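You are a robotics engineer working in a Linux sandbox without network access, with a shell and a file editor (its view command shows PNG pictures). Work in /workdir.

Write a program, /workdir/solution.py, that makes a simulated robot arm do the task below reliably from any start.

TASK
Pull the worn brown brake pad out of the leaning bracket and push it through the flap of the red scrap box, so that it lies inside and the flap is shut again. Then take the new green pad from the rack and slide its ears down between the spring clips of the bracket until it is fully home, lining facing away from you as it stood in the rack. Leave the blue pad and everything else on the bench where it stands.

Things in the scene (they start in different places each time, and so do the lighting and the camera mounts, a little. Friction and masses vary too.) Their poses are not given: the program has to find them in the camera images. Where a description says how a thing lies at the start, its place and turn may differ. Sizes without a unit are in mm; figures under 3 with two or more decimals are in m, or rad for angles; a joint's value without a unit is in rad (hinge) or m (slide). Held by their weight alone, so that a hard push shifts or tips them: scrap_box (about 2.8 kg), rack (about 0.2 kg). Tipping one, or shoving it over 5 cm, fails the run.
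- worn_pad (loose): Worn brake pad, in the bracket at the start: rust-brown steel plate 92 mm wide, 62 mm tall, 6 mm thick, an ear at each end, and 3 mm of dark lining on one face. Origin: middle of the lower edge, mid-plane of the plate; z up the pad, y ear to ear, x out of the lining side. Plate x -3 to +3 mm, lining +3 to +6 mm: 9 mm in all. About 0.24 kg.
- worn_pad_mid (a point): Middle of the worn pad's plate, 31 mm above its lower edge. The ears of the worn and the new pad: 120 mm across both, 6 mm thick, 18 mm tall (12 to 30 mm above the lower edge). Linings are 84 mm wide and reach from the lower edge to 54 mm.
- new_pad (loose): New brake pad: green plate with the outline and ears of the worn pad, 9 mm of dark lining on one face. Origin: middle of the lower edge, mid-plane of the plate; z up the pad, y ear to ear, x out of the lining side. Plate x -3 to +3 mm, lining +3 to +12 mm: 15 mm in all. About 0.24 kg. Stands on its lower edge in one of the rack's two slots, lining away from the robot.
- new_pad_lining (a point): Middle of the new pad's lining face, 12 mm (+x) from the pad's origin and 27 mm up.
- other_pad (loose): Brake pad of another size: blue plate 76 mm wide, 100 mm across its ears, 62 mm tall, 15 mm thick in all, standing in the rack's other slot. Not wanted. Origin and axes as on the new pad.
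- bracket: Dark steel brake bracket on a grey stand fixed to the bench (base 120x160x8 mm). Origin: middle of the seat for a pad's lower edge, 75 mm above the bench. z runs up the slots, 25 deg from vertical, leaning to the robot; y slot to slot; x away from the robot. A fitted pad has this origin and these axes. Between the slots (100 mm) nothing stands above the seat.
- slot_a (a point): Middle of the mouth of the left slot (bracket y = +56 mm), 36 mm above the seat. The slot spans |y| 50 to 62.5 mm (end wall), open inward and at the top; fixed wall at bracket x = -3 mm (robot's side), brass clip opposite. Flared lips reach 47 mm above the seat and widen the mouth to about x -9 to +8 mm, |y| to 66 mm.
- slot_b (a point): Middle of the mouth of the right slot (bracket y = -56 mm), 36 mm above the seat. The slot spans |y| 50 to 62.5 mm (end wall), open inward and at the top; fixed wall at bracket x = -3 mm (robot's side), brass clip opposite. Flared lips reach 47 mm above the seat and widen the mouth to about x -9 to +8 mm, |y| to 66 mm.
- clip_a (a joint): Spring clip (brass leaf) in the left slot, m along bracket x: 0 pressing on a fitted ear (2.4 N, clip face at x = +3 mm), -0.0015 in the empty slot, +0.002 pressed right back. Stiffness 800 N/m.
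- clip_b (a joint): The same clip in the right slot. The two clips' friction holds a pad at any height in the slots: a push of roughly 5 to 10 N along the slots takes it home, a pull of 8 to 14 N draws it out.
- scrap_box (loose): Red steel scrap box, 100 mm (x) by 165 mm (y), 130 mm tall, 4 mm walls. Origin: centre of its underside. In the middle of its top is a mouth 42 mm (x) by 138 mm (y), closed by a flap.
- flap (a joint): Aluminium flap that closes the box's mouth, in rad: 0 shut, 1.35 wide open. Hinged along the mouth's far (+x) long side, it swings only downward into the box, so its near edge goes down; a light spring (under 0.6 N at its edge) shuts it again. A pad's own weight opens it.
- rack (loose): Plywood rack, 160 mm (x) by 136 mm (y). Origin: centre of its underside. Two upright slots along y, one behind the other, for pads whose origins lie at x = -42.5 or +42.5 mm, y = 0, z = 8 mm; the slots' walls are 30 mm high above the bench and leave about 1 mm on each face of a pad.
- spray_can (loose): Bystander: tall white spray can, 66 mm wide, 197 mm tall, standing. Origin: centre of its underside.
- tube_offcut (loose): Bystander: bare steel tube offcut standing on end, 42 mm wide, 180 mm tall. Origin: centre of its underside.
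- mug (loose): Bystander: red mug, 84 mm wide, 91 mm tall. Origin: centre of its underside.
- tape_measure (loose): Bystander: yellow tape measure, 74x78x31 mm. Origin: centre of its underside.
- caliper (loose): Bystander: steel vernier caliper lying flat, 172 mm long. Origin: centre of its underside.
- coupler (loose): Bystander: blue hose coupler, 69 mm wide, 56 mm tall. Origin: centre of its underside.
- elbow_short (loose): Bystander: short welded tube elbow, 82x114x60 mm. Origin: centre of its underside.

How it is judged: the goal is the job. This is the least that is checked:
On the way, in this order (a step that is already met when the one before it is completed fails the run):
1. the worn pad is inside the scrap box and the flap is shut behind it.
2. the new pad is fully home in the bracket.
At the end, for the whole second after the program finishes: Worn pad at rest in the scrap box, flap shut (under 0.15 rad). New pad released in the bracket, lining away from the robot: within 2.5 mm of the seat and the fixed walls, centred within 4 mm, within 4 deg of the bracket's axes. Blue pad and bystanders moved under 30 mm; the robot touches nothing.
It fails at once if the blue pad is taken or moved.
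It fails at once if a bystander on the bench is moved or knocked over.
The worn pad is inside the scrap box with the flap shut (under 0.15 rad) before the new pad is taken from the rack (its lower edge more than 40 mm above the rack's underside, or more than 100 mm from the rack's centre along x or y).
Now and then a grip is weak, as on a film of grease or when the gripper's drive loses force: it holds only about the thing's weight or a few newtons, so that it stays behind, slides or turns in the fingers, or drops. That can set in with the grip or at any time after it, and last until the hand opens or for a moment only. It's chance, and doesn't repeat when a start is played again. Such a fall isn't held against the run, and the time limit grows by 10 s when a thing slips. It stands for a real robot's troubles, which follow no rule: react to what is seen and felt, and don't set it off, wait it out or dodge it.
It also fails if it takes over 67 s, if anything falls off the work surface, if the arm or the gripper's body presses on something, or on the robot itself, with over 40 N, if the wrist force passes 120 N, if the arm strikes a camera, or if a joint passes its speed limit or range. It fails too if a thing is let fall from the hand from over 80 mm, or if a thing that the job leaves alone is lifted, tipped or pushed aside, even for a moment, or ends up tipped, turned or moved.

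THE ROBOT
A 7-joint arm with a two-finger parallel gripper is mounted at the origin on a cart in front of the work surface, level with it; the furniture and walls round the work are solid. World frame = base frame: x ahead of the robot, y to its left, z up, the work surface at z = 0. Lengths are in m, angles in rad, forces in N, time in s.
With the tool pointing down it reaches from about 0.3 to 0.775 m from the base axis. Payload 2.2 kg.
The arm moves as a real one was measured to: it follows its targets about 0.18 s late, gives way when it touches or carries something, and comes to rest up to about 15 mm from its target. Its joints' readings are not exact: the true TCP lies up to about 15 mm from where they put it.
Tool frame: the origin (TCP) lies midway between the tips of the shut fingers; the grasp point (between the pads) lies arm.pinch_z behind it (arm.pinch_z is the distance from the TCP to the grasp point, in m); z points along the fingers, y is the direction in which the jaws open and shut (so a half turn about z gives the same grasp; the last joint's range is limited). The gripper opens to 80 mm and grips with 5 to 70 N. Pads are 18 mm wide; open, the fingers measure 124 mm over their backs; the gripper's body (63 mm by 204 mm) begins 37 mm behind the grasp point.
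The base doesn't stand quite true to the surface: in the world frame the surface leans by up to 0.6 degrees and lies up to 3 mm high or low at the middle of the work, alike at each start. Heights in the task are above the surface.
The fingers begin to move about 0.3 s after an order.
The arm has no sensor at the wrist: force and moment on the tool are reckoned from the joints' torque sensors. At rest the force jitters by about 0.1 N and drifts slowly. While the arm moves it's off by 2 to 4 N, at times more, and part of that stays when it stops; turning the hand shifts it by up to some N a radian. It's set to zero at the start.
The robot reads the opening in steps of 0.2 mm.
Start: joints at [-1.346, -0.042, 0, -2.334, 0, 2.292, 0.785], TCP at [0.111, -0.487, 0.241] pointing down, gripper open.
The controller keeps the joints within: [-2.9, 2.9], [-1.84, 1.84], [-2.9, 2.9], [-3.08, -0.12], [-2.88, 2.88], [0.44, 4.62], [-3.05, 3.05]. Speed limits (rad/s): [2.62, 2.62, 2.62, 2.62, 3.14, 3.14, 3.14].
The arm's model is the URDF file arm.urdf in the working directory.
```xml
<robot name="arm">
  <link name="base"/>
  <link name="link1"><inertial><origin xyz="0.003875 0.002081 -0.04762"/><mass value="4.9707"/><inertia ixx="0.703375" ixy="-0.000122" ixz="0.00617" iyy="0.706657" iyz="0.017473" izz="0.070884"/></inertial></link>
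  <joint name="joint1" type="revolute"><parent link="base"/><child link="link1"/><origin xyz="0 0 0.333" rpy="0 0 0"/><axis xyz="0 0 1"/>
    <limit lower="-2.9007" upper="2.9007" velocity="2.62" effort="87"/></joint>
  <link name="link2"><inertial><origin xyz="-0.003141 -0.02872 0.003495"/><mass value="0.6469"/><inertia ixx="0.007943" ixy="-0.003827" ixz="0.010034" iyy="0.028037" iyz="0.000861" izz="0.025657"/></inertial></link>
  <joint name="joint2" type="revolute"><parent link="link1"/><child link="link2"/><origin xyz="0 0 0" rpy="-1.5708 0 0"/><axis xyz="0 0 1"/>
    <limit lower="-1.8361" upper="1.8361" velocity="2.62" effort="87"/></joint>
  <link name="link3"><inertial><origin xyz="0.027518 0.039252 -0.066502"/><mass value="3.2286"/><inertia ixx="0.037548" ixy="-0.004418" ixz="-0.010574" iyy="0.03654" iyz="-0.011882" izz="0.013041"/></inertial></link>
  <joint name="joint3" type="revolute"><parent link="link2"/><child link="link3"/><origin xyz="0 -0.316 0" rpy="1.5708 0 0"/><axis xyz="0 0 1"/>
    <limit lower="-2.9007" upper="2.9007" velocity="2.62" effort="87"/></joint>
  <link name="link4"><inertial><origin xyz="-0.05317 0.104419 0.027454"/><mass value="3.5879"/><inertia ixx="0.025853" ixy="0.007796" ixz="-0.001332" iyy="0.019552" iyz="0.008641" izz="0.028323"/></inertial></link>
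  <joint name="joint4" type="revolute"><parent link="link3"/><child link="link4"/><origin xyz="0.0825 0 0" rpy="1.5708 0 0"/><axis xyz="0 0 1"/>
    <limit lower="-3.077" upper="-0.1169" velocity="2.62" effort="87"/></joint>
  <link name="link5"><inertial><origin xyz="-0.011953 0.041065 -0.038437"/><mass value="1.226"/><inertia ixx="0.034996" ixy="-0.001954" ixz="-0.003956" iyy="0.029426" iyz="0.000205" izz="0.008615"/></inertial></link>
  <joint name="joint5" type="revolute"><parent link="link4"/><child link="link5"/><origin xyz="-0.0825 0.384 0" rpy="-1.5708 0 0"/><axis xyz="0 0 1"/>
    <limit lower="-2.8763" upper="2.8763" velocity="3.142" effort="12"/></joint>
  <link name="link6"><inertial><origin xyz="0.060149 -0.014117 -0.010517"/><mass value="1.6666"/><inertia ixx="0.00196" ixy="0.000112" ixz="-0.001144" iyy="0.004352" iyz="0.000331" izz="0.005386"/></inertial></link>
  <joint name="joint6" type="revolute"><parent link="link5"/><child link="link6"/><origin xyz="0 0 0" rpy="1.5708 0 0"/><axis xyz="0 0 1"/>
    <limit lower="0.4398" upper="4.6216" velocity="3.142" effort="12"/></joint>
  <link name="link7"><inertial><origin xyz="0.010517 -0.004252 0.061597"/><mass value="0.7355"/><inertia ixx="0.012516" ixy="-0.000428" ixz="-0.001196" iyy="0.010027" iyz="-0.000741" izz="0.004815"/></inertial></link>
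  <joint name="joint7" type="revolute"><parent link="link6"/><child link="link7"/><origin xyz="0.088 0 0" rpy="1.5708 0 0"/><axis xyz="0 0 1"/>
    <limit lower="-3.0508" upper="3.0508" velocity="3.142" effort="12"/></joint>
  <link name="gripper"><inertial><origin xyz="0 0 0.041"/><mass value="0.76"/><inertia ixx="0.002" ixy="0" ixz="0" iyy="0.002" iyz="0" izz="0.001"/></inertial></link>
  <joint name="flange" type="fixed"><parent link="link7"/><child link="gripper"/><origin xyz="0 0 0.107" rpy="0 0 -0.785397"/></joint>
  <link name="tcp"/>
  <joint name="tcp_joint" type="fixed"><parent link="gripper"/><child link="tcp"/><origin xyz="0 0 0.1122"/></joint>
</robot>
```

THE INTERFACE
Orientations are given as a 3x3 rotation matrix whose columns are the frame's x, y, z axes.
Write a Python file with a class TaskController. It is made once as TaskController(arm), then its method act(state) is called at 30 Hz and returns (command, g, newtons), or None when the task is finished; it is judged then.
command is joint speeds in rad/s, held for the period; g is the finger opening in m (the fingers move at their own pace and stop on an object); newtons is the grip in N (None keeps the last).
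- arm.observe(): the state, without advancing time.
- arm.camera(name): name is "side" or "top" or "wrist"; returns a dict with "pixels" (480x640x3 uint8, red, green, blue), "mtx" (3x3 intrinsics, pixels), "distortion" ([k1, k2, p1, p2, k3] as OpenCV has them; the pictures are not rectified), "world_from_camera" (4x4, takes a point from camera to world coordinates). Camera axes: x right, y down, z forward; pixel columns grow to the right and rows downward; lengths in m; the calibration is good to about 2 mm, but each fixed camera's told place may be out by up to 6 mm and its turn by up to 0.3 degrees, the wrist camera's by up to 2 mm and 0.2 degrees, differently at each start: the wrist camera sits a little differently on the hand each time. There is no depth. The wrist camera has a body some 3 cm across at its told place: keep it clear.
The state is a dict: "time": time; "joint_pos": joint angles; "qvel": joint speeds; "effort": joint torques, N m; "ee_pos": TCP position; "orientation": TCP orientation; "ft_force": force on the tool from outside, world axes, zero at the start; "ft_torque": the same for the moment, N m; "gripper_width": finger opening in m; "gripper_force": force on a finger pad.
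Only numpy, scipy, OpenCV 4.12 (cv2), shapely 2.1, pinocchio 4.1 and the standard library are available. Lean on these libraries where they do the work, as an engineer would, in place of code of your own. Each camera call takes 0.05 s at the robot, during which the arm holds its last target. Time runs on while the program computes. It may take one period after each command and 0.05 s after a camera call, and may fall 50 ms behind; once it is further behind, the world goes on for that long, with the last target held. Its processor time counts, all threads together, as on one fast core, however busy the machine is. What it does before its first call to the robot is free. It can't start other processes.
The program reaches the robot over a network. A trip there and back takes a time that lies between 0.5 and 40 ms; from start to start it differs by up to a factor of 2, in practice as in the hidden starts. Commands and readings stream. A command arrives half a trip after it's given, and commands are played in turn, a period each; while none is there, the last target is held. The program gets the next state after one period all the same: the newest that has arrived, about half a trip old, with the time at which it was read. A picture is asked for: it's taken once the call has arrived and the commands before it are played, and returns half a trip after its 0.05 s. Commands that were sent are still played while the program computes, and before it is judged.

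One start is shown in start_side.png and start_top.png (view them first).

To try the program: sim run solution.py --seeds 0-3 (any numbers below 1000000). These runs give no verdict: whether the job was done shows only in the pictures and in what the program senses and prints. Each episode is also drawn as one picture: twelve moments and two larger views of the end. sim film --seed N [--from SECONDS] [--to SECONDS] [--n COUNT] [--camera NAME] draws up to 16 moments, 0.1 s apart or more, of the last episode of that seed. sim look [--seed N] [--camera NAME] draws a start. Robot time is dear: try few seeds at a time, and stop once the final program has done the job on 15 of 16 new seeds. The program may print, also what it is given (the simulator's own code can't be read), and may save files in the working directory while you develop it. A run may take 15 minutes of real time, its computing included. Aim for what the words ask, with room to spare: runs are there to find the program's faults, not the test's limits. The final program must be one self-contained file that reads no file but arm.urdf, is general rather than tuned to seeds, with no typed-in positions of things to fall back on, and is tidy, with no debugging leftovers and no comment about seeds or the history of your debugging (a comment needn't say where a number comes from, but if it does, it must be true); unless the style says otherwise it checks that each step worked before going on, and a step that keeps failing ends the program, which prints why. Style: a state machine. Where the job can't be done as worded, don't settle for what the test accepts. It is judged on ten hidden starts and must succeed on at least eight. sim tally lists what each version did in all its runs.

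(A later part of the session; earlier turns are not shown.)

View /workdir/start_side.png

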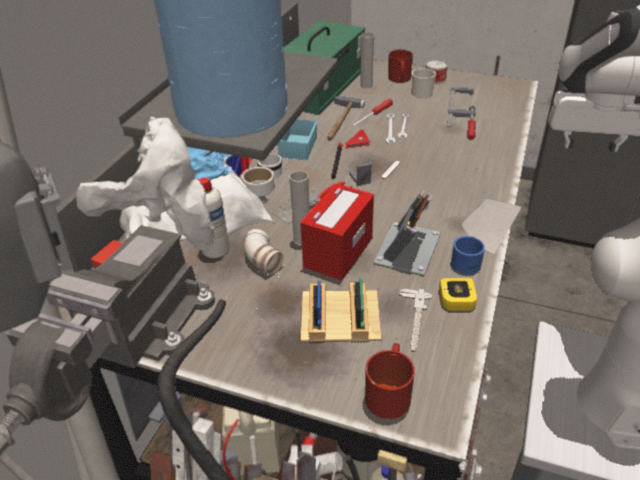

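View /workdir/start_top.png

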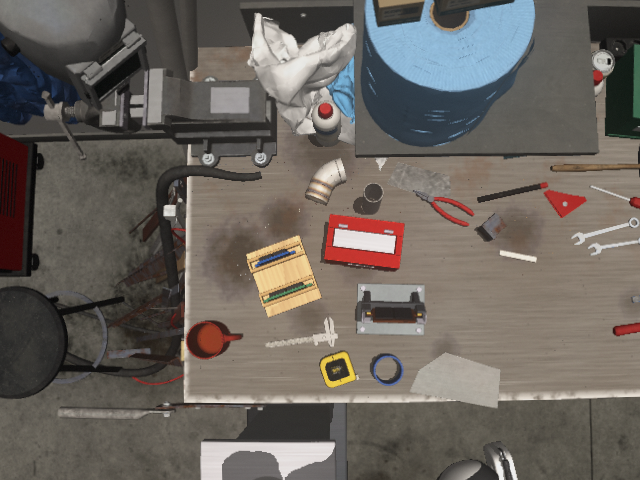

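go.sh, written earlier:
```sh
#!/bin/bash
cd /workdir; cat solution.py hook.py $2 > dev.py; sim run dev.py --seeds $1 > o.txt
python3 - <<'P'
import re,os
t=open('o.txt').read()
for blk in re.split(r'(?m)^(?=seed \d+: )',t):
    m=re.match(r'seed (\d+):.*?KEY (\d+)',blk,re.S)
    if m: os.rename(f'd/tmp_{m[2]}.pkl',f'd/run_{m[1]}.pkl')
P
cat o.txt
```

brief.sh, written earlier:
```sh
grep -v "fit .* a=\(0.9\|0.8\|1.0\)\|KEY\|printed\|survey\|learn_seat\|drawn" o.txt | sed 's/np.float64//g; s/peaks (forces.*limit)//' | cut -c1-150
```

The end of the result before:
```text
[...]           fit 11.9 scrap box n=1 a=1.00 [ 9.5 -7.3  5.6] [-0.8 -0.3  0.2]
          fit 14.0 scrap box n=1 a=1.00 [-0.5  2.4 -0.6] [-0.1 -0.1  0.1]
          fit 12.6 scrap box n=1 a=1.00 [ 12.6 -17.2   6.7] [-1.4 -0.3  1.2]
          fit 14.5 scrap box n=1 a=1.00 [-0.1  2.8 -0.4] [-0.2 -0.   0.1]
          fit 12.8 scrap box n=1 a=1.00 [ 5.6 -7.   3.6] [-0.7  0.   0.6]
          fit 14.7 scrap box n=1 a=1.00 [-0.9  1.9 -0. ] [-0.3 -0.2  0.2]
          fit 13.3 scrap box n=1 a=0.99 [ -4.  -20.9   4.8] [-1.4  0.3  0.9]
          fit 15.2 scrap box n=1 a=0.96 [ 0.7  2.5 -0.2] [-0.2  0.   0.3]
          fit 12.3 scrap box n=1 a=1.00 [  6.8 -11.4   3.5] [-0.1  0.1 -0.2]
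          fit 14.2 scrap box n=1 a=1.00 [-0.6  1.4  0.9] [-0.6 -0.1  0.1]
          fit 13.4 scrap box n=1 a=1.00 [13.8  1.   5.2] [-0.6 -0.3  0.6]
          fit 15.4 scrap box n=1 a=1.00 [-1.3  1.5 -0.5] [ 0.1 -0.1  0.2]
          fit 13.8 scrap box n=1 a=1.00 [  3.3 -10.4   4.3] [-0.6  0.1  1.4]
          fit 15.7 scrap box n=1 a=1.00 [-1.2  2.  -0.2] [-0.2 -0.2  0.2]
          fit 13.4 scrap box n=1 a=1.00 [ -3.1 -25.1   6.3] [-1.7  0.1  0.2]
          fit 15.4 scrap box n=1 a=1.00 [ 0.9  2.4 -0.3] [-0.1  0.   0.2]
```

```bash
cd /workdir; python3 - <<'E'
exec(open('ed.py').read())
rep("norm(gap(self.goal, T)[1]) < 9:","norm(gap(self.goal, T)[1]) < 5:")
rep("""        turn = gap(self.new_grasp.on(WORN), self.worn_grasp.on(WORN))[1]
        return self.pull_worn if norm(turn) < 9 else self.sight_worn""","""        same_turn = (self.worn_grasp.side, self.worn_grasp.roll) == (self.new_grasp.side, self.new_grasp.roll)
        return self.pull_worn if same_turn else self.sight_worn""")
sub("    leans = [(np.degrees(easy)","\n\ndef posting_pose","""    leans = [(easy, along) for along in (0, 12, -12, 24, -24)]
    leans += [(sign * np.radians(degrees), -sign * along) for sign in (1, -1) for degrees, along in
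              ((0, 0), (0, 12), (12, 12), (20, 16), (20, 28), (28, 18), (28, 30), (36, 20), (36, 30))]
    return sorted((8.6 * abs(roll - easy) + .1 * abs(along) + 300 * abs(height - heights[0]) + 4 * (side != sides[0]),
                   Grasp(side, roll, along * 1e-3, height))
                  for side in sides for roll, along in leans for height in heights)
""")
rep('''"""Grasps with their costs, the plainest first. The others lean and shift to get round an obstacle."""''','''"""(cost in mm of clearance, grasp), the plainest first. The others lean and shift to get round an obstacle."""''')
rep("""        load = PAD_WEIGHT * UP if self.holding() else 0
""","""        load = 0
        if self.holding():
            load, self.last_held = PAD_WEIGHT * UP, self.hand @ self.in_hand
""")
rep("""in the fingers")
            self.in_hand = self.in_hand @ inv(before) @ seen
""","""in the fingers")
        if slid > SLIP_MM or agreement > .85:
            self.in_hand = self.in_hand @ inv(before) @ seen
""")
rep("""start + .012, .035, 14)
        self.check_grip(SLOTS)
""","""start + .03, .035, 14)
        if self.check_grip(SLOTS) is None:
            return self.find_fallen
""")
rep("""        if seen is None:
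            return self.find_fallen
        self.worn_at = seen""","""        if seen is None:
            raise Failure("the worn pad is no longer in the bracket")
        self.worn_at = seen""")
rep("""SLOTS, .07, (3, 3, 8, 2, 2, 1))
        if seen is None:
            return self.find_fallen""","""SLOTS, .07, (3, 3, 12, 4, 3, 1))
        if seen is None:
            raise Failure("the new pad is not in the bracket")""")
s=s[:s.index("    def find_fallen")]+'''    def find_fallen(self):
        """Carry on from where a dropped pad is likely to be: in the slots, the box's mouth or the rack."""
        def over(T, reach):
            return norm(self.last_held[:2, 3] - T[:2, 3]) < reach

        pad = self.held
        self.say(f"the {pad.name} has dropped out of the fingers")
        yield from self.back_off(self.bracket if over(self.bracket, .04) else np.eye(4))
        if over(self.bracket, .04):
            self.worn_at = self.bracket @ shift(z=.02)
            if pad is WORN:
                return self.sight_worn
            self.new_at = self.worn_at
            return self.check_seat
        if pad is WORN and over(self.box, .02):
            return self.check_box
        if pad is NEW and over(self.new_at, .02):
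            return self.lift_new
        raise Failure(f"the {pad.name} fell on the way, and a pad that lies flat cannot be pinched by its faces")
'''
sub("        self.state = self.servo = None","    def act",'''        self.state = self.servo = self.rest = self.camera_mount = None
        self.opening, self.squeeze = JAWS_OPEN, GRIP_FORCE
        self.box = self.bracket = self.worn_at = self.new_at = None      # poses, refined as the job goes on
        self.cylinders = self.solids = None                              # obstacles
        self.worn_grasp = self.new_grasp = self.tilt = None
        self.seat_from_afar = None      # the worn pad's pose as the far look saw it
        self.last_offset = np.inf       # how high the new pad stood at the last check, mm
        self.held = None                # the pad in the fingers,
        self.in_hand = None             # its pose in the tool frame,
        self.last_held = None           # and its pose in the world when last felt there
        self.machine = self.run()

''')
save()
t=open('t8.py').read().replace("l-.012*(r[-1]==14)","l-.03*(r[-1]==14)")
t=t.replace("    c.kin.ik=ik2","""    if os.environ.get('RAND'):
        rng=np.random.default_rng(int(lay[0][0,3]*1e5));roll=np.radians(rng.choice([0,12,-12,20,-20,28,-28]))
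        c.choose_grasp=lambda pad,*a:Grasp(1,roll,0,.033 if pad is NEW else .047)
    c.kin.ik=ik2""")
open('t8.py','w').write(t)
E
F='{split($0,a,"clr=");split($0,b,"te=");split($0,c," v="); if (a[2]+0<C|| b[2]+0>9 || c[2]+0>1 || $0 !~ /done/) print}'
OMP_NUM_THREADS=1 python3 t8.py | awk -v C=14 "$F" | cut -c1-190; echo; RAND=1 OMP_NUM_THREADS=1 python3 t8.py | awk -v C=-99 "$F" | cut -c1-190
```

```text
20 te=7@25 qmax=[0.18 1.37] T=32.4 v=0.79@1.8j7 clr=9@22.9 lim=0.51 sv=0.061 ikerr=[0.   0.23] [  1.  20. -28.  33.] [ 1. 20.  0. 47.] 0.0 done: the worn pad is in the box and the
24 te=7@28 qmax=[0.08 1.24] T=35.4 v=0.79@6.0j7 clr=11@19.1 lim=0.49 sv=0.037 ikerr=[0.   0.09] [  1.     0.39 -12.    33.  ] [  1.  28. -30.  47.] 0.0 done: the worn pad is in the box and t
31 te=6@25 qmax=[0.11 0.93] T=32.4 v=0.79@2.0j7 clr=8@22.3 lim=0.42 sv=0.070 ikerr=[0.   0.13] [ 1.  0.  0. 45.] [ 1.  0.  0. 47.] 0.0 done: the worn pad is in the box and the
62 te=7@25 qmax=[0.14 1.02] T=32.3 v=0.79@1.9j7 clr=10@24.3 lim=0.55 sv=0.057 ikerr=[0.   0.18] [ 1.  0. 24. 33.] [ 1.  0.  0. 47.] 0.0 done: the worn pad is in the box and the

14 te=51@4 qmax=[0.34 0.32] T=33.8 v=1.64@28.4j5 clr=25@31.3 lim=0.15 sv=0.001 ikerr=[0.07 1.82] [  1. -12.   0.  33.] [  1. -12.   0.  47.] 0.0 done: the worn pad is in the box and the
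18 te=16@5 qmax=[1.82 0.64] T=34.5 v=1.20@8.9j1 clr=19@32.2 lim=0.34 sv=0.030 ikerr=[0.01 0.33] [ 1. 20.  0. 33.] [ 1. 20.  0. 47.] 0.0 done: the worn pad is in the box and the
31 te=55@11 qmax=[1.48 2.1 ] T=36.9 v=2.57@4.6j3 clr=-8@26.1 lim=0.00 sv=0.001 ikerr=[0.1  5.51] [  1. -28.   0.  33.] [  1. -28.   0.  47.] 0.0 done: the worn pad is in the box and the
44 te=8@6 qmax=[0.59 2.16] T=38.0 v=2.73@32.7j1 clr=12@35.8 lim=-0.04 sv=0.001 ikerr=[ 0.15 26.18] [  1. -28.   0.  33.] [  1. -28.   0.  47.] 0.0 done: the worn pad is in the box and the
50 te=6@25 qmax=[0.5  0.88] T=32.3 v=1.10@3.6j1 clr=12@30.0 lim=0.52 sv=0.021 ikerr=[0.02 0.73] [  1. -28.   0.  33.] [  1. -28.   0.  47.] 0.0 done: the worn pad is in the box and the
62 te=12@10 qmax=[0.52 2.19] T=37.3 v=2.98@31.8j3 clr=2@27.4 lim=-0.01 sv=0.001 ikerr=[ 0.09 22.24] [  1. -28.   0.  33.] [  1. -28.   0.  47.] 0.0 done: the worn pad is in the box and the
```

```bash
cd /workdir; python3 - <<'E'
exec(open('ed.py').read())
rep("J.T @ J + 3 * np.eye(7)","J.T @ J + damping * np.eye(7)")
rep("def ik(self, T, q, rest, rounds=3)","def ik(self, T, q, rest, rounds=3, damping=15)")
rep("abs(wrist) > 0, 1, 1), 6)","abs(wrist) > 0, 1, 1), 6, 4)")
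rep("self.kin.ik(raised(T), self.rest, self.rest, 30)","self.kin.ik(raised(T), self.rest, self.rest, 60)")
rep('''

class Servo:''','''
    def is_awkward(self, poses):
        """Whether following a short path takes large turns of the joints, or cannot be done squarely."""
        q = rest = self.posture(poses[1])
        if rest is None:
            return True
        for T in poses:
            q = self.ik(T, q, rest, 15)
            if abs(q - rest).max() > .75 or norm(self.error(T, q)[3:]) > .012:
                return True
        return False


class Servo:''')
rep("""                best, best_score = grasp, score
""","""                score -= 10 * self.kin.is_awkward([self.bracket @ shift(z=z) @ G for z in (0, .025, .07, .12)])
                if score > best_score:
                    best, best_score = grasp, score
""")
save()
t=open('t8.py').read()
t=t.replace("        c.choose_grasp=","""        if os.environ['RAND']=='2':roll=easy_roll(lay[1])+np.radians(rng.choice([-2,2]))
        awk=c.kin.is_awkward([lay[1]@shift(z=z)@Grasp(1,roll,0,.033).on(NEW) for z in(0,.025,.07,.12)])
        c.choose_grasp=""").replace("    c.kin.ik=ik2;","    else:awk=0\n    c.kin.ik=ik2;").replace("return f'te","return f'awk={awk} te")
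open('t8.py','w').write(t)
E
F='{split($0,a,"clr=");split($0,b,"te=");split($0,c," v="); if (a[2]+0<C|| b[2]+0>9 || c[2]+0>1 || $0 !~ /done/ || /awk=T/) print}'
OMP_NUM_THREADS=1 python3 t8.py | awk -v C=14 "$F" | cut -c1-170; for r in 1 2; do echo; RAND=$r OMP_NUM_THREADS=1 python3 t8.py | awk -v C=-99 "$F" | cut -c1-150; done
```

```text
20 awk=0 te=7@25 qmax=[0.18 1.37] T=32.4 v=0.79@1.8j7 clr=9@22.9 lim=0.51 sv=0.061 ikerr=[0.   0.23] [  1.  20. -28.  33.] [ 1. 20.  0. 47.] 0.0 done: the worn pad is in 
24 awk=0 te=7@28 qmax=[0.08 1.24] T=35.4 v=0.79@6.0j7 clr=11@19.1 lim=0.49 sv=0.037 ikerr=[0.   0.09] [  1.     0.39 -12.    33.  ] [  1.  28. -30.  47.] 0.0 done: the wo
31 awk=0 te=6@25 qmax=[0.12 0.93] T=32.4 v=0.79@2.0j7 clr=8@22.3 lim=0.42 sv=0.070 ikerr=[0.   0.13] [ 1.  0.  0. 45.] [ 1.  0.  0. 47.] 0.0 done: the worn pad is in the 
62 awk=0 te=7@25 qmax=[0.14 1.03] T=32.3 v=0.79@1.9j7 clr=10@24.3 lim=0.55 sv=0.057 ikerr=[0.   0.18] [ 1.  0. 24. 33.] [ 1.  0.  0. 47.] 0.0 done: the worn pad is in the

14 awk=True te=42@4 qmax=[0.3  0.25] T=33.7 v=1.33@32.5j1 clr=25@31.2 lim=0.15 sv=0.001 ikerr=[0.02 1.77] [  1. -12.   0.  33.] [  1. -12.   0.  47.] 
18 awk=True te=67@10 qmax=[1.71 2.52] T=36.9 v=1.40@9.4j3 clr=19@34.9 lim=0.26 sv=0.004 ikerr=[0.05 1.71] [ 1. 20.  0. 33.] [ 1. 20.  0. 47.] 0.0 done
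31 awk=True te=68@11 qmax=[1.48 1.98] T=38.5 v=2.47@37.3j3 clr=-8@25.9 lim=-0.02 sv=0.006 ikerr=[0.24 4.53] [  1. -28.   0.  33.] [  1. -28.   0.  47.
44 awk=True te=7@33 qmax=[0.6  2.03] T=37.6 v=1.65@32.4j7 clr=12@35.4 lim=-0.03 sv=0.001 ikerr=[ 0.05 12.78] [  1. -28.   0.  33.] [  1. -28.   0.  47
62 awk=True te=15@33 qmax=[0.89 2.06] T=37.3 v=1.99@31.9j3 clr=2@27.5 lim=-0.02 sv=0.003 ikerr=[ 0.16 15.16] [  1. -28.   0.  33.] [  1. -28.   0.  47

3 awk=True te=37@4 qmax=[0.23 0.42] T=32.7 v=1.29@28.1j1 clr=30@30.9 lim=0.06 sv=0.005 ikerr=[0.02 1.69] [ 1.   -3.93  0.   33.  ] [ 1.   -3.93  0.   
12 awk=True te=29@4 qmax=[0.41 0.34] T=32.2 v=1.19@31.1j1 clr=16@14.1 lim=0.20 sv=0.004 ikerr=[0.02 1.64] [  1.  -11.1   0.   33. ] [  1.  -11.1   0. 
14 awk=True te=38@5 qmax=[0.4  0.31] T=33.2 v=1.20@32.3j1 clr=28@31.5 lim=0.17 sv=0.002 ikerr=[0.02 1.86] [ 1.   -8.08  0.   33.  ] [ 1.   -8.08  0.  
17 awk=True te=22@5 qmax=[0.45 0.33] T=33.0 v=1.00@4.4j1 clr=31@30.8 lim=0.15 sv=0.003 ikerr=[0.01 1.9 ] [ 1.    1.05  0.   33.  ] [ 1.    1.05  0.   
19 awk=True te=6@25 qmax=[0.42 0.33] T=31.4 v=0.79@1.4j7 clr=29@29.3 lim=0.23 sv=0.012 ikerr=[0.01 0.91] [ 1.   -5.74  0.   33.  ] [ 1.   -5.74  0.   
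28 awk=True te=14@5 qmax=[0.46 0.37] T=32.5 v=0.97@31.5j1 clr=33@30.3 lim=0.17 sv=0.006 ikerr=[0.02 1.6 ] [ 1.   0.6  0.  33. ] [ 1.   0.6  0.  47. ] 
32 awk=True te=47@4 qmax=[0.34 0.32] T=32.1 v=1.13@4.1j1 clr=31@29.9 lim=0.09 sv=0.002 ikerr=[0.02 1.98] [ 1.    4.03  0.   33.  ] [ 1.    4.03  0.   
34 awk=True te=19@5 qmax=[0.46 0.33] T=33.6 v=0.98@4.6j1 clr=13@24.8 lim=0.15 sv=0.004 ikerr=[0.01 1.81] [ 1.    0.69  0.   33.  ] [ 1.    0.69  0.   
37 awk=True te=14@5 qmax=[0.44 0.35] T=32.0 v=0.94@4.3j1 clr=32@29.8 lim=0.17 sv=0.006 ikerr=[0.02 1.61] [ 1.   -0.49  0.   33.  ] [ 1.   -0.49  0.   
39 awk=True te=14@4 qmax=[0.39 0.32] T=32.8 v=0.92@31.8j5 clr=26@30.6 lim=0.23 sv=0.007 ikerr=[0.02 1.27] [  1.   -11.03   0.    33.  ] [  1.   -11.03
54 awk=True te=12@31 qmax=[0.42 0.36] T=32.2 v=0.92@31.2j5 clr=-8@15.8 lim=0.24 sv=0.011 ikerr=[0.02 1.2 ] [ 1.   -8.59  0.   33.  ] [ 1.   -8.59  0. 
68 awk=True te=28@4 qmax=[0.39 0.3 ] T=33.3 v=1.18@32.3j1 clr=24@31.0 lim=0.21 sv=0.003 ikerr=[0.02 1.64] [  1.   -12.67   0.    33.  ] [  1.   -12.67
```

```bash
cd /workdir; python3 - <<'E'
exec(open('ed.py').read())
sub("        weight = np.array([3000.]","            q = np.clip(q + dq","""        weight, pull = np.array([3000.] * 3 + [25.] * 3), np.array([1, 1, 7, 1, 7, 1, 1.])
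        for _ in range(rounds):
            J = self.jacobian(q) * weight[:, None]
            dq = solve(J.T @ J + np.diag(pull + damping), J.T @ (weight * self.error(T, q)) + pull * (rest - q))
""")
rep("norm(error[3:]) < .03:","norm(error[3:]) < .04:")
rep("norm(self.error(T, q)[3:]) > .012","norm(self.error(T, q)[3:]) > .025")
save()
E
F='{split($0,a,"clr=");split($0,b,"te=");split($0,c," v="); if (a[2]+0<C|| b[2]+0>9 || c[2]+0>1 || $0 !~ /done/ || /awk=T/) print}'
OMP_NUM_THREADS=1 python3 t8.py >dry.txt;  awk -v C=14 "$F" dry.txt| cut -c1-170; grep -o 'ikerr=[^]]*]' dry.txt | awk '{print $2}' | sort -n | tail -12 | xargs; for r in 1 2; do echo; RAND=$r OMP_NUM_THREADS=1 python3 t8.py | awk -v C=-99 "$F" | cut -c1-150; done
```

```text
20 awk=0 te=7@26 qmax=[0.1  1.37] T=32.5 v=0.79@1.8j7 clr=10@23.1 lim=0.51 sv=0.062 ikerr=[0.   0.84] [  1.  20. -28.  33.] [ 1. 20.  0. 47.] 0.0 done: the worn pad is in
23 awk=0 te=6@25 qmax=[0.14 0.39] T=31.5 v=0.79@1.5j1 clr=13@15.2 lim=0.32 sv=0.019 ikerr=[0.   0.16] [ 1.    5.17  0.   33.  ] [ 1.    5.17  0.   47.  ] 20.0 done: the w
24 awk=0 te=7@28 qmax=[0.12 1.24] T=35.4 v=0.79@6.0j7 clr=12@19.2 lim=0.49 sv=0.037 ikerr=[0.   0.34] [  1.     0.39 -12.    33.  ] [  1.  28. -30.  47.] 0.0 done: the wo
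31 awk=0 te=6@25 qmax=[0.07 0.91] T=32.5 v=0.79@2.0j7 clr=8@22.4 lim=0.42 sv=0.070 ikerr=[0.   0.47] [ 1.  0.  0. 45.] [ 1.  0.  0. 47.] 0.0 done: the worn pad is in the 
62 awk=0 te=7@25 qmax=[0.09 1.01] T=32.3 v=0.79@1.9j7 clr=10@24.4 lim=0.55 sv=0.057 ikerr=[0.   0.66] [ 1.  0. 24. 33.] [ 1.  0.  0. 47.] 0.0 done: the worn pad is in the
0.49] 0.55] 0.55] 0.55] 0.59] 0.63] 0.66] 0.66] 0.74] 0.81] 0.84] 1.34]

14 awk=True te=7@25 qmax=[0.2  0.24] T=32.2 v=0.79@26.2j4 clr=25@30.0 lim=0.15 sv=0.001 ikerr=[0.01 1.83] [  1. -12.   0.  33.] [  1. -12.   0.  47.] 
18 awk=True te=51@4 qmax=[1.45 0.67] T=33.3 v=4.52@9.0j1 clr=19@31.0 lim=0.34 sv=0.004 ikerr=[0.54 6.84] [ 1. 20.  0. 33.] [ 1. 20.  0. 47.] 0.0 done:
31 awk=True te=14@30 qmax=[1.53 0.69] T=34.9 v=2.33@29.0j5 clr=-8@24.5 lim=0.45 sv=0.025 ikerr=[0.05 2.75] [  1. -28.   0.  33.] [  1. -28.   0.  47.]
44 awk=True te=78@30 qmax=[0.46 1.53] T=35.2 v=5.50@4.3j5 clr=13@33.0 lim=0.28 sv=0.001 ikerr=[0.49 7.05] [  1. -28.   0.  33.] [  1. -28.   0.  47.] 
49 awk=True te=6@25 qmax=[0.39 0.7 ] T=31.8 v=1.52@3.3j5 clr=19@29.6 lim=0.43 sv=0.017 ikerr=[0.01 1.97] [  1. -20.   0.  33.] [  1. -20.   0.  47.] 0
50 awk=False te=6@24 qmax=[0.34 0.87] T=32.3 v=1.62@3.6j1 clr=12@30.1 lim=0.52 sv=0.019 ikerr=[0.02 1.74] [  1. -28.   0.  33.] [  1. -28.   0.  47.] 
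58 awk=False te=7@25 qmax=[0.19 1.55] T=32.6 v=1.08@27.5j5 clr=19@30.5 lim=0.51 sv=0.043 ikerr=[0.   1.62] [ 1. 20.  0. 33.] [ 1. 20.  0. 47.] 0.0 don
60 awk=False te=7@25 qmax=[0.41 0.59] T=31.6 v=1.10@3.3j5 clr=19@29.5 lim=0.47 sv=0.023 ikerr=[0.   1.53] [  1. -20.   0.  33.] [  1. -20.   0.  47.] 
62 awk=True te=10@32 qmax=[0.39 2.03] T=36.5 v=2.27@31.2j1 clr=2@26.9 lim=-0.02 sv=0.001 ikerr=[ 0.05 10.8 ] [  1. -28.   0.  33.] [  1. -28.   0.  47
68 awk=True te=8@33 qmax=[0.74 2.09] T=37.8 v=1.73@32.0j7 clr=13@36.1 lim=0.00 sv=0.001 ikerr=[0.02 2.7 ] [  1. -28.   0.  33.] [  1. -28.   0.  47.] 

3 awk=True te=6@25 qmax=[0.13 0.22] T=31.4 v=1.02@27.1j3 clr=30@29.6 lim=0.06 sv=0.005 ikerr=[0.01 1.94] [ 1.   -3.93  0.   33.  ] [ 1.   -3.93  0.   
12 awk=True te=6@24 qmax=[0.22 0.5 ] T=31.1 v=0.79@1.5j7 clr=16@13.5 lim=0.19 sv=0.002 ikerr=[0.   1.62] [  1.  -11.1   0.   33. ] [  1.  -11.1   0.  
14 awk=True te=7@6 qmax=[0.21 0.16] T=32.3 v=0.79@1.6j7 clr=27@30.5 lim=0.16 sv=0.001 ikerr=[0.01 2.07] [ 1.   -8.08  0.   33.  ] [ 1.   -8.08  0.   4
17 awk=True te=7@5 qmax=[0.24 0.11] T=32.2 v=0.79@1.5j1 clr=31@30.0 lim=0.14 sv=0.003 ikerr=[0.01 1.99] [ 1.    1.05  0.   33.  ] [ 1.    1.05  0.   4
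19 awk=True te=6@25 qmax=[0.27 0.17] T=31.5 v=0.79@1.4j7 clr=30@29.3 lim=0.23 sv=0.009 ikerr=[0.   1.47] [ 1.   -5.74  0.   33.  ] [ 1.   -5.74  0.   
28 awk=True te=7@5 qmax=[0.25 0.15] T=31.8 v=0.79@9.4j4 clr=33@29.7 lim=0.16 sv=0.004 ikerr=[0.01 1.89] [ 1.   0.6  0.  33. ] [ 1.   0.6  0.  47. ] 0.
32 awk=True te=6@24 qmax=[0.19 0.18] T=31.2 v=0.79@1.5j1 clr=31@29.5 lim=0.09 sv=0.001 ikerr=[0.01 2.14] [ 1.    4.03  0.   33.  ] [ 1.    4.03  0.   
34 awk=True te=7@6 qmax=[0.24 0.12] T=32.5 v=0.79@1.6j1 clr=13@24.2 lim=0.15 sv=0.003 ikerr=[0.01 1.97] [ 1.    0.69  0.   33.  ] [ 1.    0.69  0.   4
37 awk=True te=7@5 qmax=[0.25 0.15] T=31.4 v=0.79@1.5j7 clr=32@29.2 lim=0.16 sv=0.004 ikerr=[0.01 1.9 ] [ 1.   -0.49  0.   33.  ] [ 1.   -0.49  0.   4
54 awk=True te=6@25 qmax=[0.22 0.19] T=32.0 v=0.79@1.6j7 clr=-8@14.4 lim=0.23 sv=0.008 ikerr=[0.01 1.76] [ 1.   -8.59  0.   33.  ] [ 1.   -8.59  0.   
68 awk=True te=6@25 qmax=[0.22 0.24] T=31.9 v=0.88@3.3j5 clr=25@29.7 lim=0.21 sv=0.002 ikerr=[0.   1.57] [  1.   -12.67   0.    33.  ] [  1.   -12.67
```

```bash
cd /workdir; cat -n solution.py | sed -n 1,520p
```

```bash
cd /workdir; cat -n solution.py | sed -n '521,$p' | head -c 29000
```

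```bash
cd /workdir; cat go.sh hook.py brief.sh; sim tally | tail -30
```

```text
     1	"""Change a brake pad: the worn one goes into the scrap box, the new one into the bracket.
     2	
     3	The top camera gives a rough layout. The wrist camera then fits each part's outline close up, so
     4	that errors of the joint readings and of the camera mount cancel between taking and fitting a pad.
     5	TaskController is a state machine; each state is a generator that yields joint speeds and returns
     6	the next state. Lengths are in m, except in block() and where a name says mm.
     7	"""
     8	import itertools
     9	from collections import Counter, deque, namedtuple
    10	
    11	import cv2
    12	import numpy as np
    13	import pinocchio as pin
    14	from numpy.linalg import inv, norm, solve
    15	
    16	cv2.setNumThreads(1)
    17	
    18	DT = 1 / 30
    19	UP = np.array([0., 0., 1.])
    20	LEAN = np.radians(25)
    21	SEAT_HEIGHT, RACK_FLOOR, PAD_HEIGHT, BOX_HEIGHT, BOX_FLOOR = .075, .008, .062, .130, .004
    22	PAD_WEIGHT = 2.35
    23	GRIP_FORCE = 65
    24	JAWS_OPEN = .046
    25	TRAVEL_HEIGHT = .27     # of the TCP: a held pad passes over the spray can
    26	CLEARANCE = .016        # wanted between the hand and anything it should not touch
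    27	HOVER = .078            # height of the TCP over a pad's lower edge for the close look
    28	POST_DEPTH = .008       # how far the fingertips enter the box's mouth
    29	SLIP_MM = 3.5           # a held pad whose ears move more than this has slipped
    30	MAX_TRIES = 4           # entries into any one state
    31	
    32	
    33	class Failure(Exception):
    34	    """A step cannot be done; the program ends and says why."""
    35	
    36	
    37	# ---------------------------------------------------------------- geometry
    38	
    39	def rot(axis, angle):
    40	    return pin.utils.rotate(axis, float(angle))
    41	
    42	
    43	def pose(R=np.eye(3), p=(0, 0, 0)):
    44	    T = np.eye(4)
    45	    T[:3, :3], T[:3, 3] = R, p
    46	    return T
    47	
    48	
    49	def shift(x=0., y=0., z=0.):
    50	    return pose(p=(x, y, z))
    51	
    52	
    53	def apply(T, points):
    54	    return np.asarray(points) @ T[:3, :3].T + T[:3, 3]
    55	
    56	
    57	def gap(A, B):
    58	    """Offset (mm) and turn (degrees) of frame B in frame A."""
    59	    D = inv(A) @ B
    60	    return D[:3, 3] * 1e3, np.degrees(pin.log3(D[:3, :3]))
    61	
    62	
    63	def ramp(value, zero_at, one_at):
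    64	    return np.clip((value - zero_at) / (one_at - zero_at), 0, 1)
    65	
    66	
    67	def block(x0, x1, y0, y1, z0, z1):
    68	    """A box given by its bounds in mm, as (pose of its centre, half sizes)."""
    69	    lo, hi = np.array([x0, y0, z0]) * 1e-3, np.array([x1, y1, z1]) * 1e-3
    70	    return pose(p=(lo + hi) / 2), (hi - lo) / 2
    71	
    72	
    73	def both_ends(x0, x1, y0, y1, z0, z1):
    74	    """A block and its mirror image in y."""
    75	    return [block(x0, x1, y0, y1, z0, z1), block(x0, x1, -y1, -y0, z0, z1)]
    76	
    77	
    78	def placed(T, blocks):
    79	    return [(T @ centre, half) for centre, half in blocks]
    80	
    81	
    82	def first_hit(origin, rays, blocks):
    83	    """How far along each ray the nearest block lies, in ray lengths (inf for a miss)."""
    84	    best = np.full(len(rays), np.inf)
    85	    for C, half in blocks:
    86	        o, d = ((origin - C[:3, 3]) @ C[:3, :3])[:, None], C[:3, :3].T @ rays.T + 1e-12
    87	        a, b = (-half[:, None] - o) / d, (half[:, None] - o) / d
    88	        near, far = np.minimum(a, b).max(0), np.maximum(a, b).min(0)
    89	        best = np.where((near < far) & (near > 0), np.minimum(best, near), best)
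    90	    return best
    91	
    92	
    93	PLATE = [block(-2.9, 2.9, -45.8, 45.8, .2, 61.8), block(-2.9, 2.9, -59.8, 59.8, 12.2, 29.8)]
    94	SLOTS = (both_ends(-12, -3.5, 48, 72, 0, 49) + both_ends(3.5, 12, 48, 72, 0, 49)
    95	         + both_ends(-12, 12, 62, 72, 0, 49) + [block(-14, 20, -72, 72, -15, 0)])
    96	RACK_SLOT = (both_ends(-11, 20, 62, 68, -8, 23)
    97	             + [block(-11, -3.5, -68, 68, -8, 23), block(12.5, 20, -68, 68, -8, 23), block(-11, 20, -68, 68, -8, 1)])
    98	
    99	
   100	def fingers(opening):
   101	    """Both fingers in the tool frame, a little oversize."""
   102	    w = opening * 500
   103	    return both_ends(-12, 12, w - 1, w + 17, -25, 2) + both_ends(-14, 14, w - 1, w + 32, -60, -14)
   104	
   105	
   106	# ---------------------------------------------------------------- pictures
   107	
   108	class View:
   109	    """One picture with its calibration, and the blocks that hide parts of the scene in it."""
   110	
   111	    def __init__(self, shot, screens=()):
   112	        self.rgb = shot["pixels"]
   113	        self.K = np.array(shot["mtx"])
   114	        self.k1 = shot["distortion"][0]
   115	        self.T = np.array(shot["world_from_camera"])
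   116	        self.screens = list(screens)
   117	
   118	    def project(self, points):
   119	        C = (points - self.T[:3, 3]) @ self.T[:3, :3]
   120	        xy = C[..., :2] / np.maximum(C[..., 2:], 1e-3)
   121	        r2 = np.minimum(xy[..., :1] ** 2 + xy[..., 1:] ** 2, 2.)
   122	        return xy * (1 + self.k1 * r2) * np.diag(self.K)[:2] + self.K[:2, 2]
   123	
   124	    def contains(self, uv):
   125	        return ((uv > 6) & (uv < np.array(self.rgb.shape[1::-1]) - 6)).all(-1)
   126	
   127	
   128	def sample(image, uv):
   129	    uv = uv.astype(np.float32)
   130	    return cv2.remap(image, uv[..., 0], uv[..., 1], cv2.INTER_LINEAR, borderMode=cv2.BORDER_REPLICATE)
   131	
   132	
   133	# Colour memberships, 0 to 1. They go by channel ratios, which hold in shadow too.
   134	
   135	def channels(rgb):
   136	    return cv2.split(rgb.astype(np.float32) + 4)
   137	
   138	
   139	def green(rgb):
   140	    r, g, b = channels(rgb)
   141	    return ramp(g / r, 1.03, 1.2) * ramp(g / b, 1.02, 1.12)
   142	
   143	
   144	def warm_hue(r, g, b):
   145	    """0 for red, 1 for yellow; glare, which adds grey, leaves it as it is."""
   146	    return (g - b) / np.maximum(r - b, 1)
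   147	
   148	
   149	def brown(rgb):
   150	    r, g, b = channels(rgb)
   151	    hue = warm_hue(r, g, b)
   152	    return ramp(hue, .1, .18) * ramp(hue, .56, .46) * ramp(r / b, 1.15, 1.35)
   153	
   154	
   155	def red(rgb):
   156	    r, g, b = channels(rgb)
   157	    return ramp(warm_hue(r, g, b), .22, .14) * ramp(r / g, 1.4, 1.8)
   158	
   159	
   160	def reddish(rgb):
   161	    r, g, _ = channels(rgb)
   162	    return ramp(r / g, 1.3, 1.65)
   163	
   164	
   165	def plywood(rgb):
   166	    r, g, b = channels(rgb)
   167	    return ramp(g / b, 1.2, 1.4) * ramp(r / g, 1.6, 1.4) * ramp(r / g, .9, 1.)
   168	
   169	
   170	def pale(rgb):
   171	    r, g, _ = channels(rgb)
   172	    return ramp(r / g, 1.5, 1.2) * ramp(g, 60, 100)
   173	
   174	
   175	def dark(rgb):
   176	    return ramp(rgb.max(-1).astype(np.float32), 85, 55)
   177	
   178	
   179	# ---------------------------------------------------------------- rough layout, from the top camera
   180	
   181	CELL = .002
   182	GRID = np.stack(np.meshgrid(np.arange(.20, .86, CELL), np.arange(-.66, .26, CELL), indexing="ij"), -1)
   183	
   184	
   185	def plan_view(view, height):
   186	    """The picture resampled on a level grid over the arm's reach."""
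   187	    return sample(view.rgb, view.project(np.dstack([GRID, np.full(GRID.shape[:2], height)])))
   188	
   189	
   190	def soft(margin):
   191	    return ramp(margin, -CELL / 2, CELL / 2)
   192	
   193	
   194	def correlate(layers, mask_of, window=np.s_[:, :]):
   195	    """Score a pattern at every cell. layers: (membership, [(weight, *area)]); mask_of draws an area."""
   196	    score = 0
   197	    for member, areas in layers:
   198	        masks = [(weight, mask_of(*area)) for weight, *area in areas]
   199	        kernel = sum(weight * mask / mask.sum() for weight, mask in masks)
   200	        score = score + cv2.filter2D(member[window], -1, kernel.astype(np.float32), borderType=cv2.BORDER_CONSTANT)
   201	    return score
   202	
   203	
   204	def find_bars(layers, half, yaws=np.radians(np.arange(-54, 55, 9))):
   205	    """Best (score, x, y, yaw) of a pattern of rectangles (x, y, size x, size y)."""
   206	    gx, gy = np.mgrid[-half:half + 1, -half:half + 1] * CELL
   207	
   208	    def best_at(yaw, window):
   209	        u, v = gx * np.cos(yaw) + gy * np.sin(yaw), gy * np.cos(yaw) - gx * np.sin(yaw)
   210	        score = correlate(layers, lambda x, y, sx, sy: soft(sx / 2 - abs(u - x)) * soft(sy / 2 - abs(v - y)), window)
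   211	        i, j = np.unravel_index(score.argmax(), score.shape)
   212	        return float(score[i, j]), i + window[0].start, j + window[1].start, yaw
   213	
   214	    _, i, j, yaw = max(best_at(a, np.s_[0:, 0:]) for a in yaws)
   215	    m = half + 12
   216	    near = np.s_[max(i - m, 0):i + m, max(j - m, 0):j + m]
   217	    score, i, j, yaw = max(best_at(a, near) for a in yaw + np.radians(np.arange(-6, 6.1, 1.5)))
   218	    return score, *GRID[i, j], yaw
   219	
   220	
   221	def ring_scores(layers):
   222	    """Score at every cell of a pattern of concentric rings (inner radius, outer radius)."""
   223	    r = np.hypot(*np.mgrid[-26:27, -26:27]) * CELL
   224	    return correlate(layers, lambda inner, outer: soft(outer - r) * soft(r - inner))
   225	
   226	
   227	def require(found, least, name):
   228	    if found[0] < least:
   229	        raise Failure(f"the {name} is not to be seen from above")
   230	    return found[1:]
   231	
   232	
   233	def find_box(view):
   234	    im = plan_view(view, BOX_HEIGHT)
   235	    mouth = (0, 0, .042, .138)
   236	    top = [(.3, .037, 0, .02, .16), (.3, -.037, 0, .02, .16), (.2, 0, .076, .09, .01), (.2, 0, -.076, .09, .01)]
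   237	    x, y, yaw = require(find_bars([(red(im), top + [(-.5, *mouth)]), (pale(im), [(.5, *mouth)])], 48), .8, "scrap box")
   238	    return pose(rot("z", yaw), (x, y, 0))
   239	
   240	
   241	def find_new_pad(view):
   242	    im = plan_view(view, .06)
   243	    layers = [(green(im), [(1, 0, 0, .007, .1), (-.5, .016, 0, .01, .1), (-.5, -.016, 0, .01, .1)]),
   244	              (plywood(im), [(.15, .025, 0, .012, .1), (.15, -.02, 0, .012, .1)])]
   245	    x, y, yaw = require(find_bars(layers, 32), .45, "new pad")
   246	    return pose(rot("z", yaw), (x, y, RACK_FLOOR))
   247	
   248	
   249	def find_bracket(view):
   250	    """The bracket's frame, from the top edge and the lining of the worn pad in it."""
   251	    height = SEAT_HEIGHT + PAD_HEIGHT * np.cos(LEAN)
   252	    im = plan_view(view, height)
   253	    layers = [(brown(im) * reddish(im), [(1, 0, 0, .008, .092), (-.5, .018, 0, .012, .092), (-.5, -.014, 0, .012, .092)]),
   254	              (dark(im), [(.5, .018, 0, .016, .084)])]
   255	    x, y, yaw = require(find_bars(layers, 32), .55, "worn pad")
   256	    return pose(rot("z", yaw) @ rot("y", -LEAN), (x, y, height)) @ shift(z=-PAD_HEIGHT)
   257	
   258	
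   259	def find_tube(view, height=.18):
   260	    """The tube shows as a thin rim, brighter all the way round than what lies inside and outside it."""
   261	    def log_grey(rgb):
   262	        return np.log(rgb.astype(np.float32).mean(-1) + 10)
   263	
   264	    ridge = cv2.morphologyEx(log_grey(plan_view(view, height)), cv2.MORPH_TOPHAT, np.ones((4, 4), np.uint8))
   265	    rough = ring_scores([(ramp(ridge, .03, .2), [(1, .019, .021), (-.6, -1, .016), (-.4, .024, .028)])])
   266	    centres = GRID.reshape(-1, 2)[np.argpartition(-rough.ravel(), 300)[:300]]
   267	    centres = (centres[:, None] + np.mgrid[-1:2, -1:2].reshape(2, -1).T * CELL / 2).reshape(-1, 2)
   268	    angles = np.linspace(0, 2 * np.pi, 24, endpoint=False)
   269	    spokes, grey = np.c_[np.cos(angles), np.sin(angles)], log_grey(view.rgb)
   270	    inside, rim, outside = (
   271	        sample(grey, view.project(np.insert(centres[:, None] + r * spokes, 2, height, axis=2))) for r in (.015, .02, .025))
   272	    score = (np.clip(rim - inside, -.15, .15) + np.clip(rim - outside, -.15, .1)).mean(1)
   273	    score -= sample(reddish(view.rgb), view.project(np.insert(centres[:, None], 2, height, axis=2)))[:, 0]     # the can's cap
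   274	    return score.max(), centres[score.argmax()]
   275	
   276	
   277	def find_bystanders(view):
   278	    """The bystanders tall enough to meet the hand, as upright cylinders (centre, radius, height)."""
   279	    def peak(layers):
   280	        score = ring_scores(layers)
   281	        return score.max(), GRID.reshape(-1, 2)[score.argmax()]
   282	
   283	    im = plan_view(view, .19)
   284	    can = peak([(red(im), [(1, -1, .011), (-1, .02, .03)]), (pale(im), [(.5, .018, .028)])])
   285	    mug = peak([(reddish(plan_view(view, .091)), [(.5, -1, .025), (.5, .025, .04), (-1, .046, .052)])])
   286	    found = [(find_tube(view), .1, [(.021, .18)]), (mug, .55, [(.044, .091)]),
   287	             (can, 1.3, [(.033, .165), (.026, .18), (.015, .197)])]
   288	    return [(centre, *size) for (score, centre), least, sizes in found if score > least for size in sizes]
   289	
   290	
   291	# ---------------------------------------------------------------- close fit, from the wrist camera
   292	
   293	class Shape:
   294	    """A part made of blocks, some of them painted; it is located by the outline of its paint."""
   295	
   296	    def __init__(self, name, painted, plain, colour, contrast, spacing):
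   297	        self.name, self.painted, self.plain, self.colour = name, painted, plain, colour
   298	        self.contrast = np.array(contrast, np.float32)      # channel weights that make the paint bright
   299	        self.centre = painted[0][0]
   300	        points, tangents = [], []
   301	        edges = [(part, axis) for part in painted for axis in range(3)] + [(part, 1) for part in plain]
   302	        for ((C, half), axis), signs in itertools.product(edges, itertools.product((1, -1), repeat=2)):
   303	            n = max(int(2 * half[axis] / spacing), 5)
   304	            P = np.tile(np.insert(signs, axis, 0) * half, (n, 1))
   305	            P[:, axis] = np.linspace(.001 - half[axis], half[axis] - .001, n)
   306	            points.append(apply(C, P))
   307	            tangents.append(np.tile(C[:3, axis], (n, 1)))
   308	        self.points, self.tangents = np.vstack(points), np.vstack(tangents)
   309	
   310	    def outline(self, view, T, fixtures):
   311	        """Points of the paint's visible outline with the part at T: place, pixel, outward normal."""
   312	        eye = view.T[:3, 3]
   313	        painted, plain = placed(T, self.painted), placed(T, self.plain)
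   314	        P, tangent = apply(T, self.points), self.tangents @ T[:3, :3].T
   315	        uv = view.project(P)
   316	        keep = view.contains(uv) & ((P - eye) @ view.T[:3, 2] > .02)
   317	        keep &= first_hit(eye, P - eye, painted + plain) > .97
   318	        P, tangent, uv = P[keep], tangent[keep], uv[keep]
   319	        rays = P - eye
   320	        aside = np.cross(rays, tangent)
   321	        aside *= norm(rays, axis=1, keepdims=True) / (norm(aside, axis=1, keepdims=True) + 1e-12)
   322	        probes = np.vstack([rays + angle * aside for angle in (.002, .008, -.002, -.008)])
   323	        to_paint, to_plain, to_screen = (first_hit(eye, probes, blocks).reshape(4, -1)
   324	                                         for blocks in (painted, plain, placed(T, fixtures) + view.screens))
   325	        paint = to_paint < to_plain
   326	        keep = (paint[0] == paint[1]) & (paint[2] == paint[3]) & (paint[0] != paint[2])
   327	        keep &= (to_screen > np.minimum(np.minimum(to_paint, to_plain), 1.)).all(0)
   328	        outward = aside * np.where(paint[0], -1, 1)[:, None]
   329	        normal = (view.project(P + 1e-3 * tangent) - uv)[:, ::-1] * (1, -1)
   330	        normal /= norm(normal, axis=1, keepdims=True) + 1e-12
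   331	        normal *= np.sign(((view.project(P + 1e-3 * outward) - uv) * normal).sum(1))[:, None]
   332	        return P[keep], uv[keep], normal[keep]
   333	
   334	
   335	def pad_shape(name, lining_mm, colour, contrast):
   336	    shape = Shape(name, PLATE, [block(2.9, 3 + lining_mm, -42, 42, 0, 54)], colour, contrast, .002)
   337	    shape.thickness = (6 + lining_mm) * 1e-3
   338	    shape.middle = lining_mm * .5e-3        # x of the plane midway between the two faces
   339	    return shape
   340	
   341	
   342	WORN = pad_shape("worn pad", 3, brown, (1, -1.1, 0))
   343	NEW = pad_shape("new pad", 9, green, (-1, 1, 0))
   344	BOX = Shape("scrap box", [block(-49.7, 49.7, -82.2, 82.2, 0, 129.7)], [], red, (1, -1.1, 0), .004)
   345	
   346	
   347	def twist(d):
   348	    return pose(pin.exp3(d[3:]), d[:3])
   349	
   350	
   351	def pixel_jacobian(view, frame, points):
   352	    """How the points' pixels move with a small twist of the frame that carries them."""
   353	    local, uv = apply(inv(frame), points), view.project(points)
   354	    return np.stack([view.project(apply(frame @ twist(1e-5 * e), local)) - uv for e in np.eye(6)], -1) / 1e-5
   355	
   356	
   357	def edge_offsets(member, level, uv, normal, reach):
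   358	    """Along each normal, the distance in pixels to where the paint ends, and whether it does end."""
   359	    s = np.arange(-reach - 2.5, reach + 2.6, .5)
   360	    line = uv[:, None] + s[:, None] * normal[:, None]
   361	    m, v, s = sample(member, line), sample(level, line), s[5:-5]
   362	    edge = abs(v[:, 4:-6] - v[:, 6:-4]) * ramp(m[:, :-10] - m[:, 10:], .2, .6)
   363	    best = (np.sqrt(edge) * np.exp(-.5 * (s / reach) ** 2)).argmax(1)
   364	    peak = edge * (abs(s - s[best, None]) <= 1) + 1e-9
   365	    return peak @ s / peak.sum(1), peak.max(1) > 1
   366	
   367	
   368	def fit(shape, view, guess, doubt, fixtures=(), search=0):
   369	    """Fit a part's pose to its outline in a picture. Returns (pose, share of the outline that agrees).
   370	
   371	    doubt: of the guess, along (mm) and about (degrees) the part's axes. fixtures: blocks in the part's
   372	    frame that may hide it. search: how many pixels round the guess to look first.
   373	    """
   374	    sigma = np.r_[np.array(doubt[:3]) * 1e-3, np.radians(doubt[3:])]
   375	    member, level = shape.colour(view.rgb), view.rgb.astype(np.float32) @ shape.contrast
   376	    start, to_origin = guess @ shape.centre, inv(shape.centre)
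   377	    x = np.zeros(6)                          # the correction, in units of sigma
   378	    for reach in (0,) * (search > 0) + (16, 11, 7, 5, 3, 3):
   379	        frame = start @ twist(x * sigma)
   380	        P, uv, normal = shape.outline(view, frame @ to_origin, fixtures)
   381	        if len(P) < 15:
   382	            return guess, 0.
   383	        J = pixel_jacobian(view, frame, P) * sigma
   384	        if reach == 0:                       # slide the whole outline over the picture
   385	            steps = np.mgrid[-search:search + 1:3, -search:search + 1:3].reshape(2, -1).T[:, None]
   386	            blurred = cv2.GaussianBlur(member, (0, 0), 2)
   387	            score = sample(blurred, steps + (uv - 4 * normal)[::2]) - sample(blurred, steps + (uv + 4 * normal)[::2])
   388	            x = solve(np.einsum("nij,nik->jk", J, J) / len(P) + np.eye(6), J.mean(0).T @ steps[score.mean(1).argmax(), 0])
   389	            continue
   390	        J = np.einsum("ni,nij->nj", normal, J)
   391	        offset, found = edge_offsets(member, level, uv, normal, reach)
   392	        step = np.zeros(6)
   393	        for _ in range(4):
   394	            weighted = J.T * (found / (1 + ((offset - J @ step) / (.3 * reach)) ** 2) / 4)
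   395	            step = solve(weighted @ J + np.eye(6), weighted @ offset - x)
   396	        x += step
   397	    return start @ twist(x * sigma) @ to_origin, float((found & (abs(offset - J @ step) < 2)).mean())
   398	
   399	
   400	def flap_is_shut(view, box):
   401	    """An open flap, or a pad lying on it, leaves part of the mouth dark or coloured."""
   402	    mouth = apply(box, list(itertools.product(np.linspace(-.014, .014, 8), np.linspace(-.055, .055, 22), [BOX_HEIGHT - .005])))
   403	    eye, uv = view.T[:3, 3], view.project(mouth)
   404	    visible = view.contains(uv) & (first_hit(eye, mouth - eye, view.screens) > 1)
   405	    r, g, _ = channels(sample(view.rgb, uv[None]))
   406	    return visible.mean() > .3 and ((r < 1.3 * g) & (g > 45))[0, visible].mean() > .92
   407	
   408	
   409	# ---------------------------------------------------------------- the arm
   410	
   411	class Kinematics:
   412	    def __init__(self):
   413	        self.model = pin.buildModelFromUrdf("arm.urdf")
   414	        self.data = self.model.createData()
   415	        self.tcp = self.model.getFrameId("tcp")
   416	        self.lo, self.hi = self.model.lowerPositionLimit + .1, self.model.upperPositionLimit - .1
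   417	
   418	    def fk(self, q):
   419	        pin.framesForwardKinematics(self.model, self.data, q)
   420	        return self.data.oMf[self.tcp].homogeneous.copy()
   421	
   422	    def jacobian(self, q):
   423	        return pin.computeFrameJacobian(self.model, self.data, q, self.tcp, pin.LOCAL_WORLD_ALIGNED)
   424	
   425	    def inertia(self, q):
   426	        M = np.triu(pin.crba(self.model, self.data, q))
   427	        return M + np.triu(M, 1).T + .1 * np.eye(7)
   428	
   429	    def error(self, T, q):
   430	        F = self.fk(q)
   431	        return np.r_[T[:3, 3] - F[:3, 3], pin.log3(T[:3, :3] @ F[:3, :3].T)]
   432	
   433	    def ik(self, T, q, rest, rounds=3, damping=15):
   434	        """Step from q towards the pose T, staying near the posture rest.
   435	
   436	        Close to a singularity this gives up a little of the turn rather than swing the joints about.
   437	        """
   438	        weight, pull = np.array([3000.] * 3 + [25.] * 3), np.array([1, 1, 7, 1, 7, 1, 1.])
   439	        for _ in range(rounds):
   440	            J = self.jacobian(q) * weight[:, None]
   441	            dq = solve(J.T @ J + np.diag(pull + damping), J.T @ (weight * self.error(T, q)) + pull * (rest - q))
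   442	            q = np.clip(q + dq / max(1, abs(dq).max() / .25), self.lo, self.hi)
   443	        return q
   444	
   445	    def posture(self, T):
   446	        """Joint angles for a pose, with the elbow up and away from the limits, or None if out of reach."""
   447	        bearing, heading = np.arctan2(T[1, 3], T[0, 3]), np.arctan2(T[1, 0], T[0, 0])
   448	        last = np.pi / 4 + (bearing - heading + np.pi) % (2 * np.pi) - np.pi
   449	        found = []
   450	        for wrist in (0, 1.1, -1.1):
   451	            q = np.array([bearing, .4, 0, -2.1, wrist, 2.5, last - .9 * wrist])
   452	            for _ in range(3):
   453	                q = self.ik(T, q, q * (1, 1, 0, 1, abs(wrist) > 0, 1, 1), 6, 4)
   454	            error = self.error(T, q)
   455	            if min((q - self.lo).min(), (self.hi - q).min()) > .03 and norm(error[:3]) < 5e-4 and norm(error[3:]) < .04:
   456	                found.append(q)
   457	        return min(found, key=lambda q: q[2] ** 2 + .2 * q[4] ** 2, default=None)
   458	
   459	    def is_awkward(self, poses):
   460	        """Whether following a short path takes large turns of the joints, or cannot be done squarely."""
   461	        q = rest = self.posture(poses[1])
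   462	        if rest is None:
   463	            return True
   464	        for T in poses:
   465	            q = self.ik(T, q, rest, 15)
   466	            if abs(q - rest).max() > .75 or norm(self.error(T, q)[3:]) > .025:
   467	                return True
   468	        return False
   469	
   470	
   471	class Servo:
   472	    """Makes the soft arm follow a joint path, by offsetting its targets for lag, friction and load."""
   473	
   474	    # Rounded from a fit to the arm's recorded response.
   475	    JOINT_STIFFNESS = np.diag([38, 32, 60, 30, 42, 31, 16.])
   476	    TOOL_STIFFNESS = np.array([370.] * 3 + [17.] * 3)
   477	    FRICTION = np.array([.8, 1.25, .8, 1.1, 1.15, .85, .7])
   478	    LAG, KP, KD, KI = .095, 1.1, .065, 1.1
   479	    MAX_SPEED = np.array([1.7] * 4 + [2.2] * 3)
   480	
   481	    def __init__(self, kin, q):
   482	        self.kin, self.target, self.bias = kin, q.copy(), np.zeros(7)
   483	        self.rebase(q)
   484	
   485	    def rebase(self, q):
   486	        """Take q as the place to be, from now on."""
   487	        self.path = deque([q.copy()] * 5, maxlen=5)
   488	        self.speed, self.error = np.zeros(7), np.zeros(7)
   489	
   490	    @property
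   491	    def q(self):
   492	        return self.path[-1]
   493	
   494	    def step(self, q_wanted, q_measured, force, stiff, learn):
   495	        speed = (q_wanted - self.q) / DT
   496	        self.path.append(q_wanted)
   497	        error = .3 * self.path[0] + .7 * self.path[1] - q_measured       # readings come about 3 periods late
   498	        J = self.kin.jacobian(q_wanted)
   499	        K = J.T * self.TOOL_STIFFNESS @ J + self.JOINT_STIFFNESS
   500	        if learn:
   501	            self.bias += self.KI * DT * K @ np.clip(error, -.005, .005) / (1 + (abs(speed).max() / .3) ** 2)
   502	            self.bias = np.clip(self.bias, -2 * self.FRICTION, 2 * self.FRICTION)
   503	        torque = (self.bias + J[:3].T @ force + self.FRICTION * np.tanh((speed + stiff * 2 * error) / .02)
   504	                  + .85 * self.kin.inertia(q_wanted) @ np.clip((speed - self.speed) / DT, -5, 5))
   505	        feedback = self.KP * error + self.KD * (error - self.error) / DT
   506	        target = q_wanted + self.LAG * speed + stiff * np.clip(feedback, -.08, .08) + solve(K, torque)
   507	        target = np.clip(target, self.kin.lo - .07, self.kin.hi + .07)
   508	        command = np.clip((target - self.target) / DT, -self.MAX_SPEED, self.MAX_SPEED)
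   509	        self.target += command * DT
   510	        self.speed, self.error = speed, error
   511	        return command
   512	
   513	
   514	def ease(t):
   515	    t = min(max(t, 0.), 1.)
   516	    return t ** 3 * (10 - 15 * t + 6 * t * t)
   517	
   518	
   519	# ---------------------------------------------------------------- grasps
   520
```

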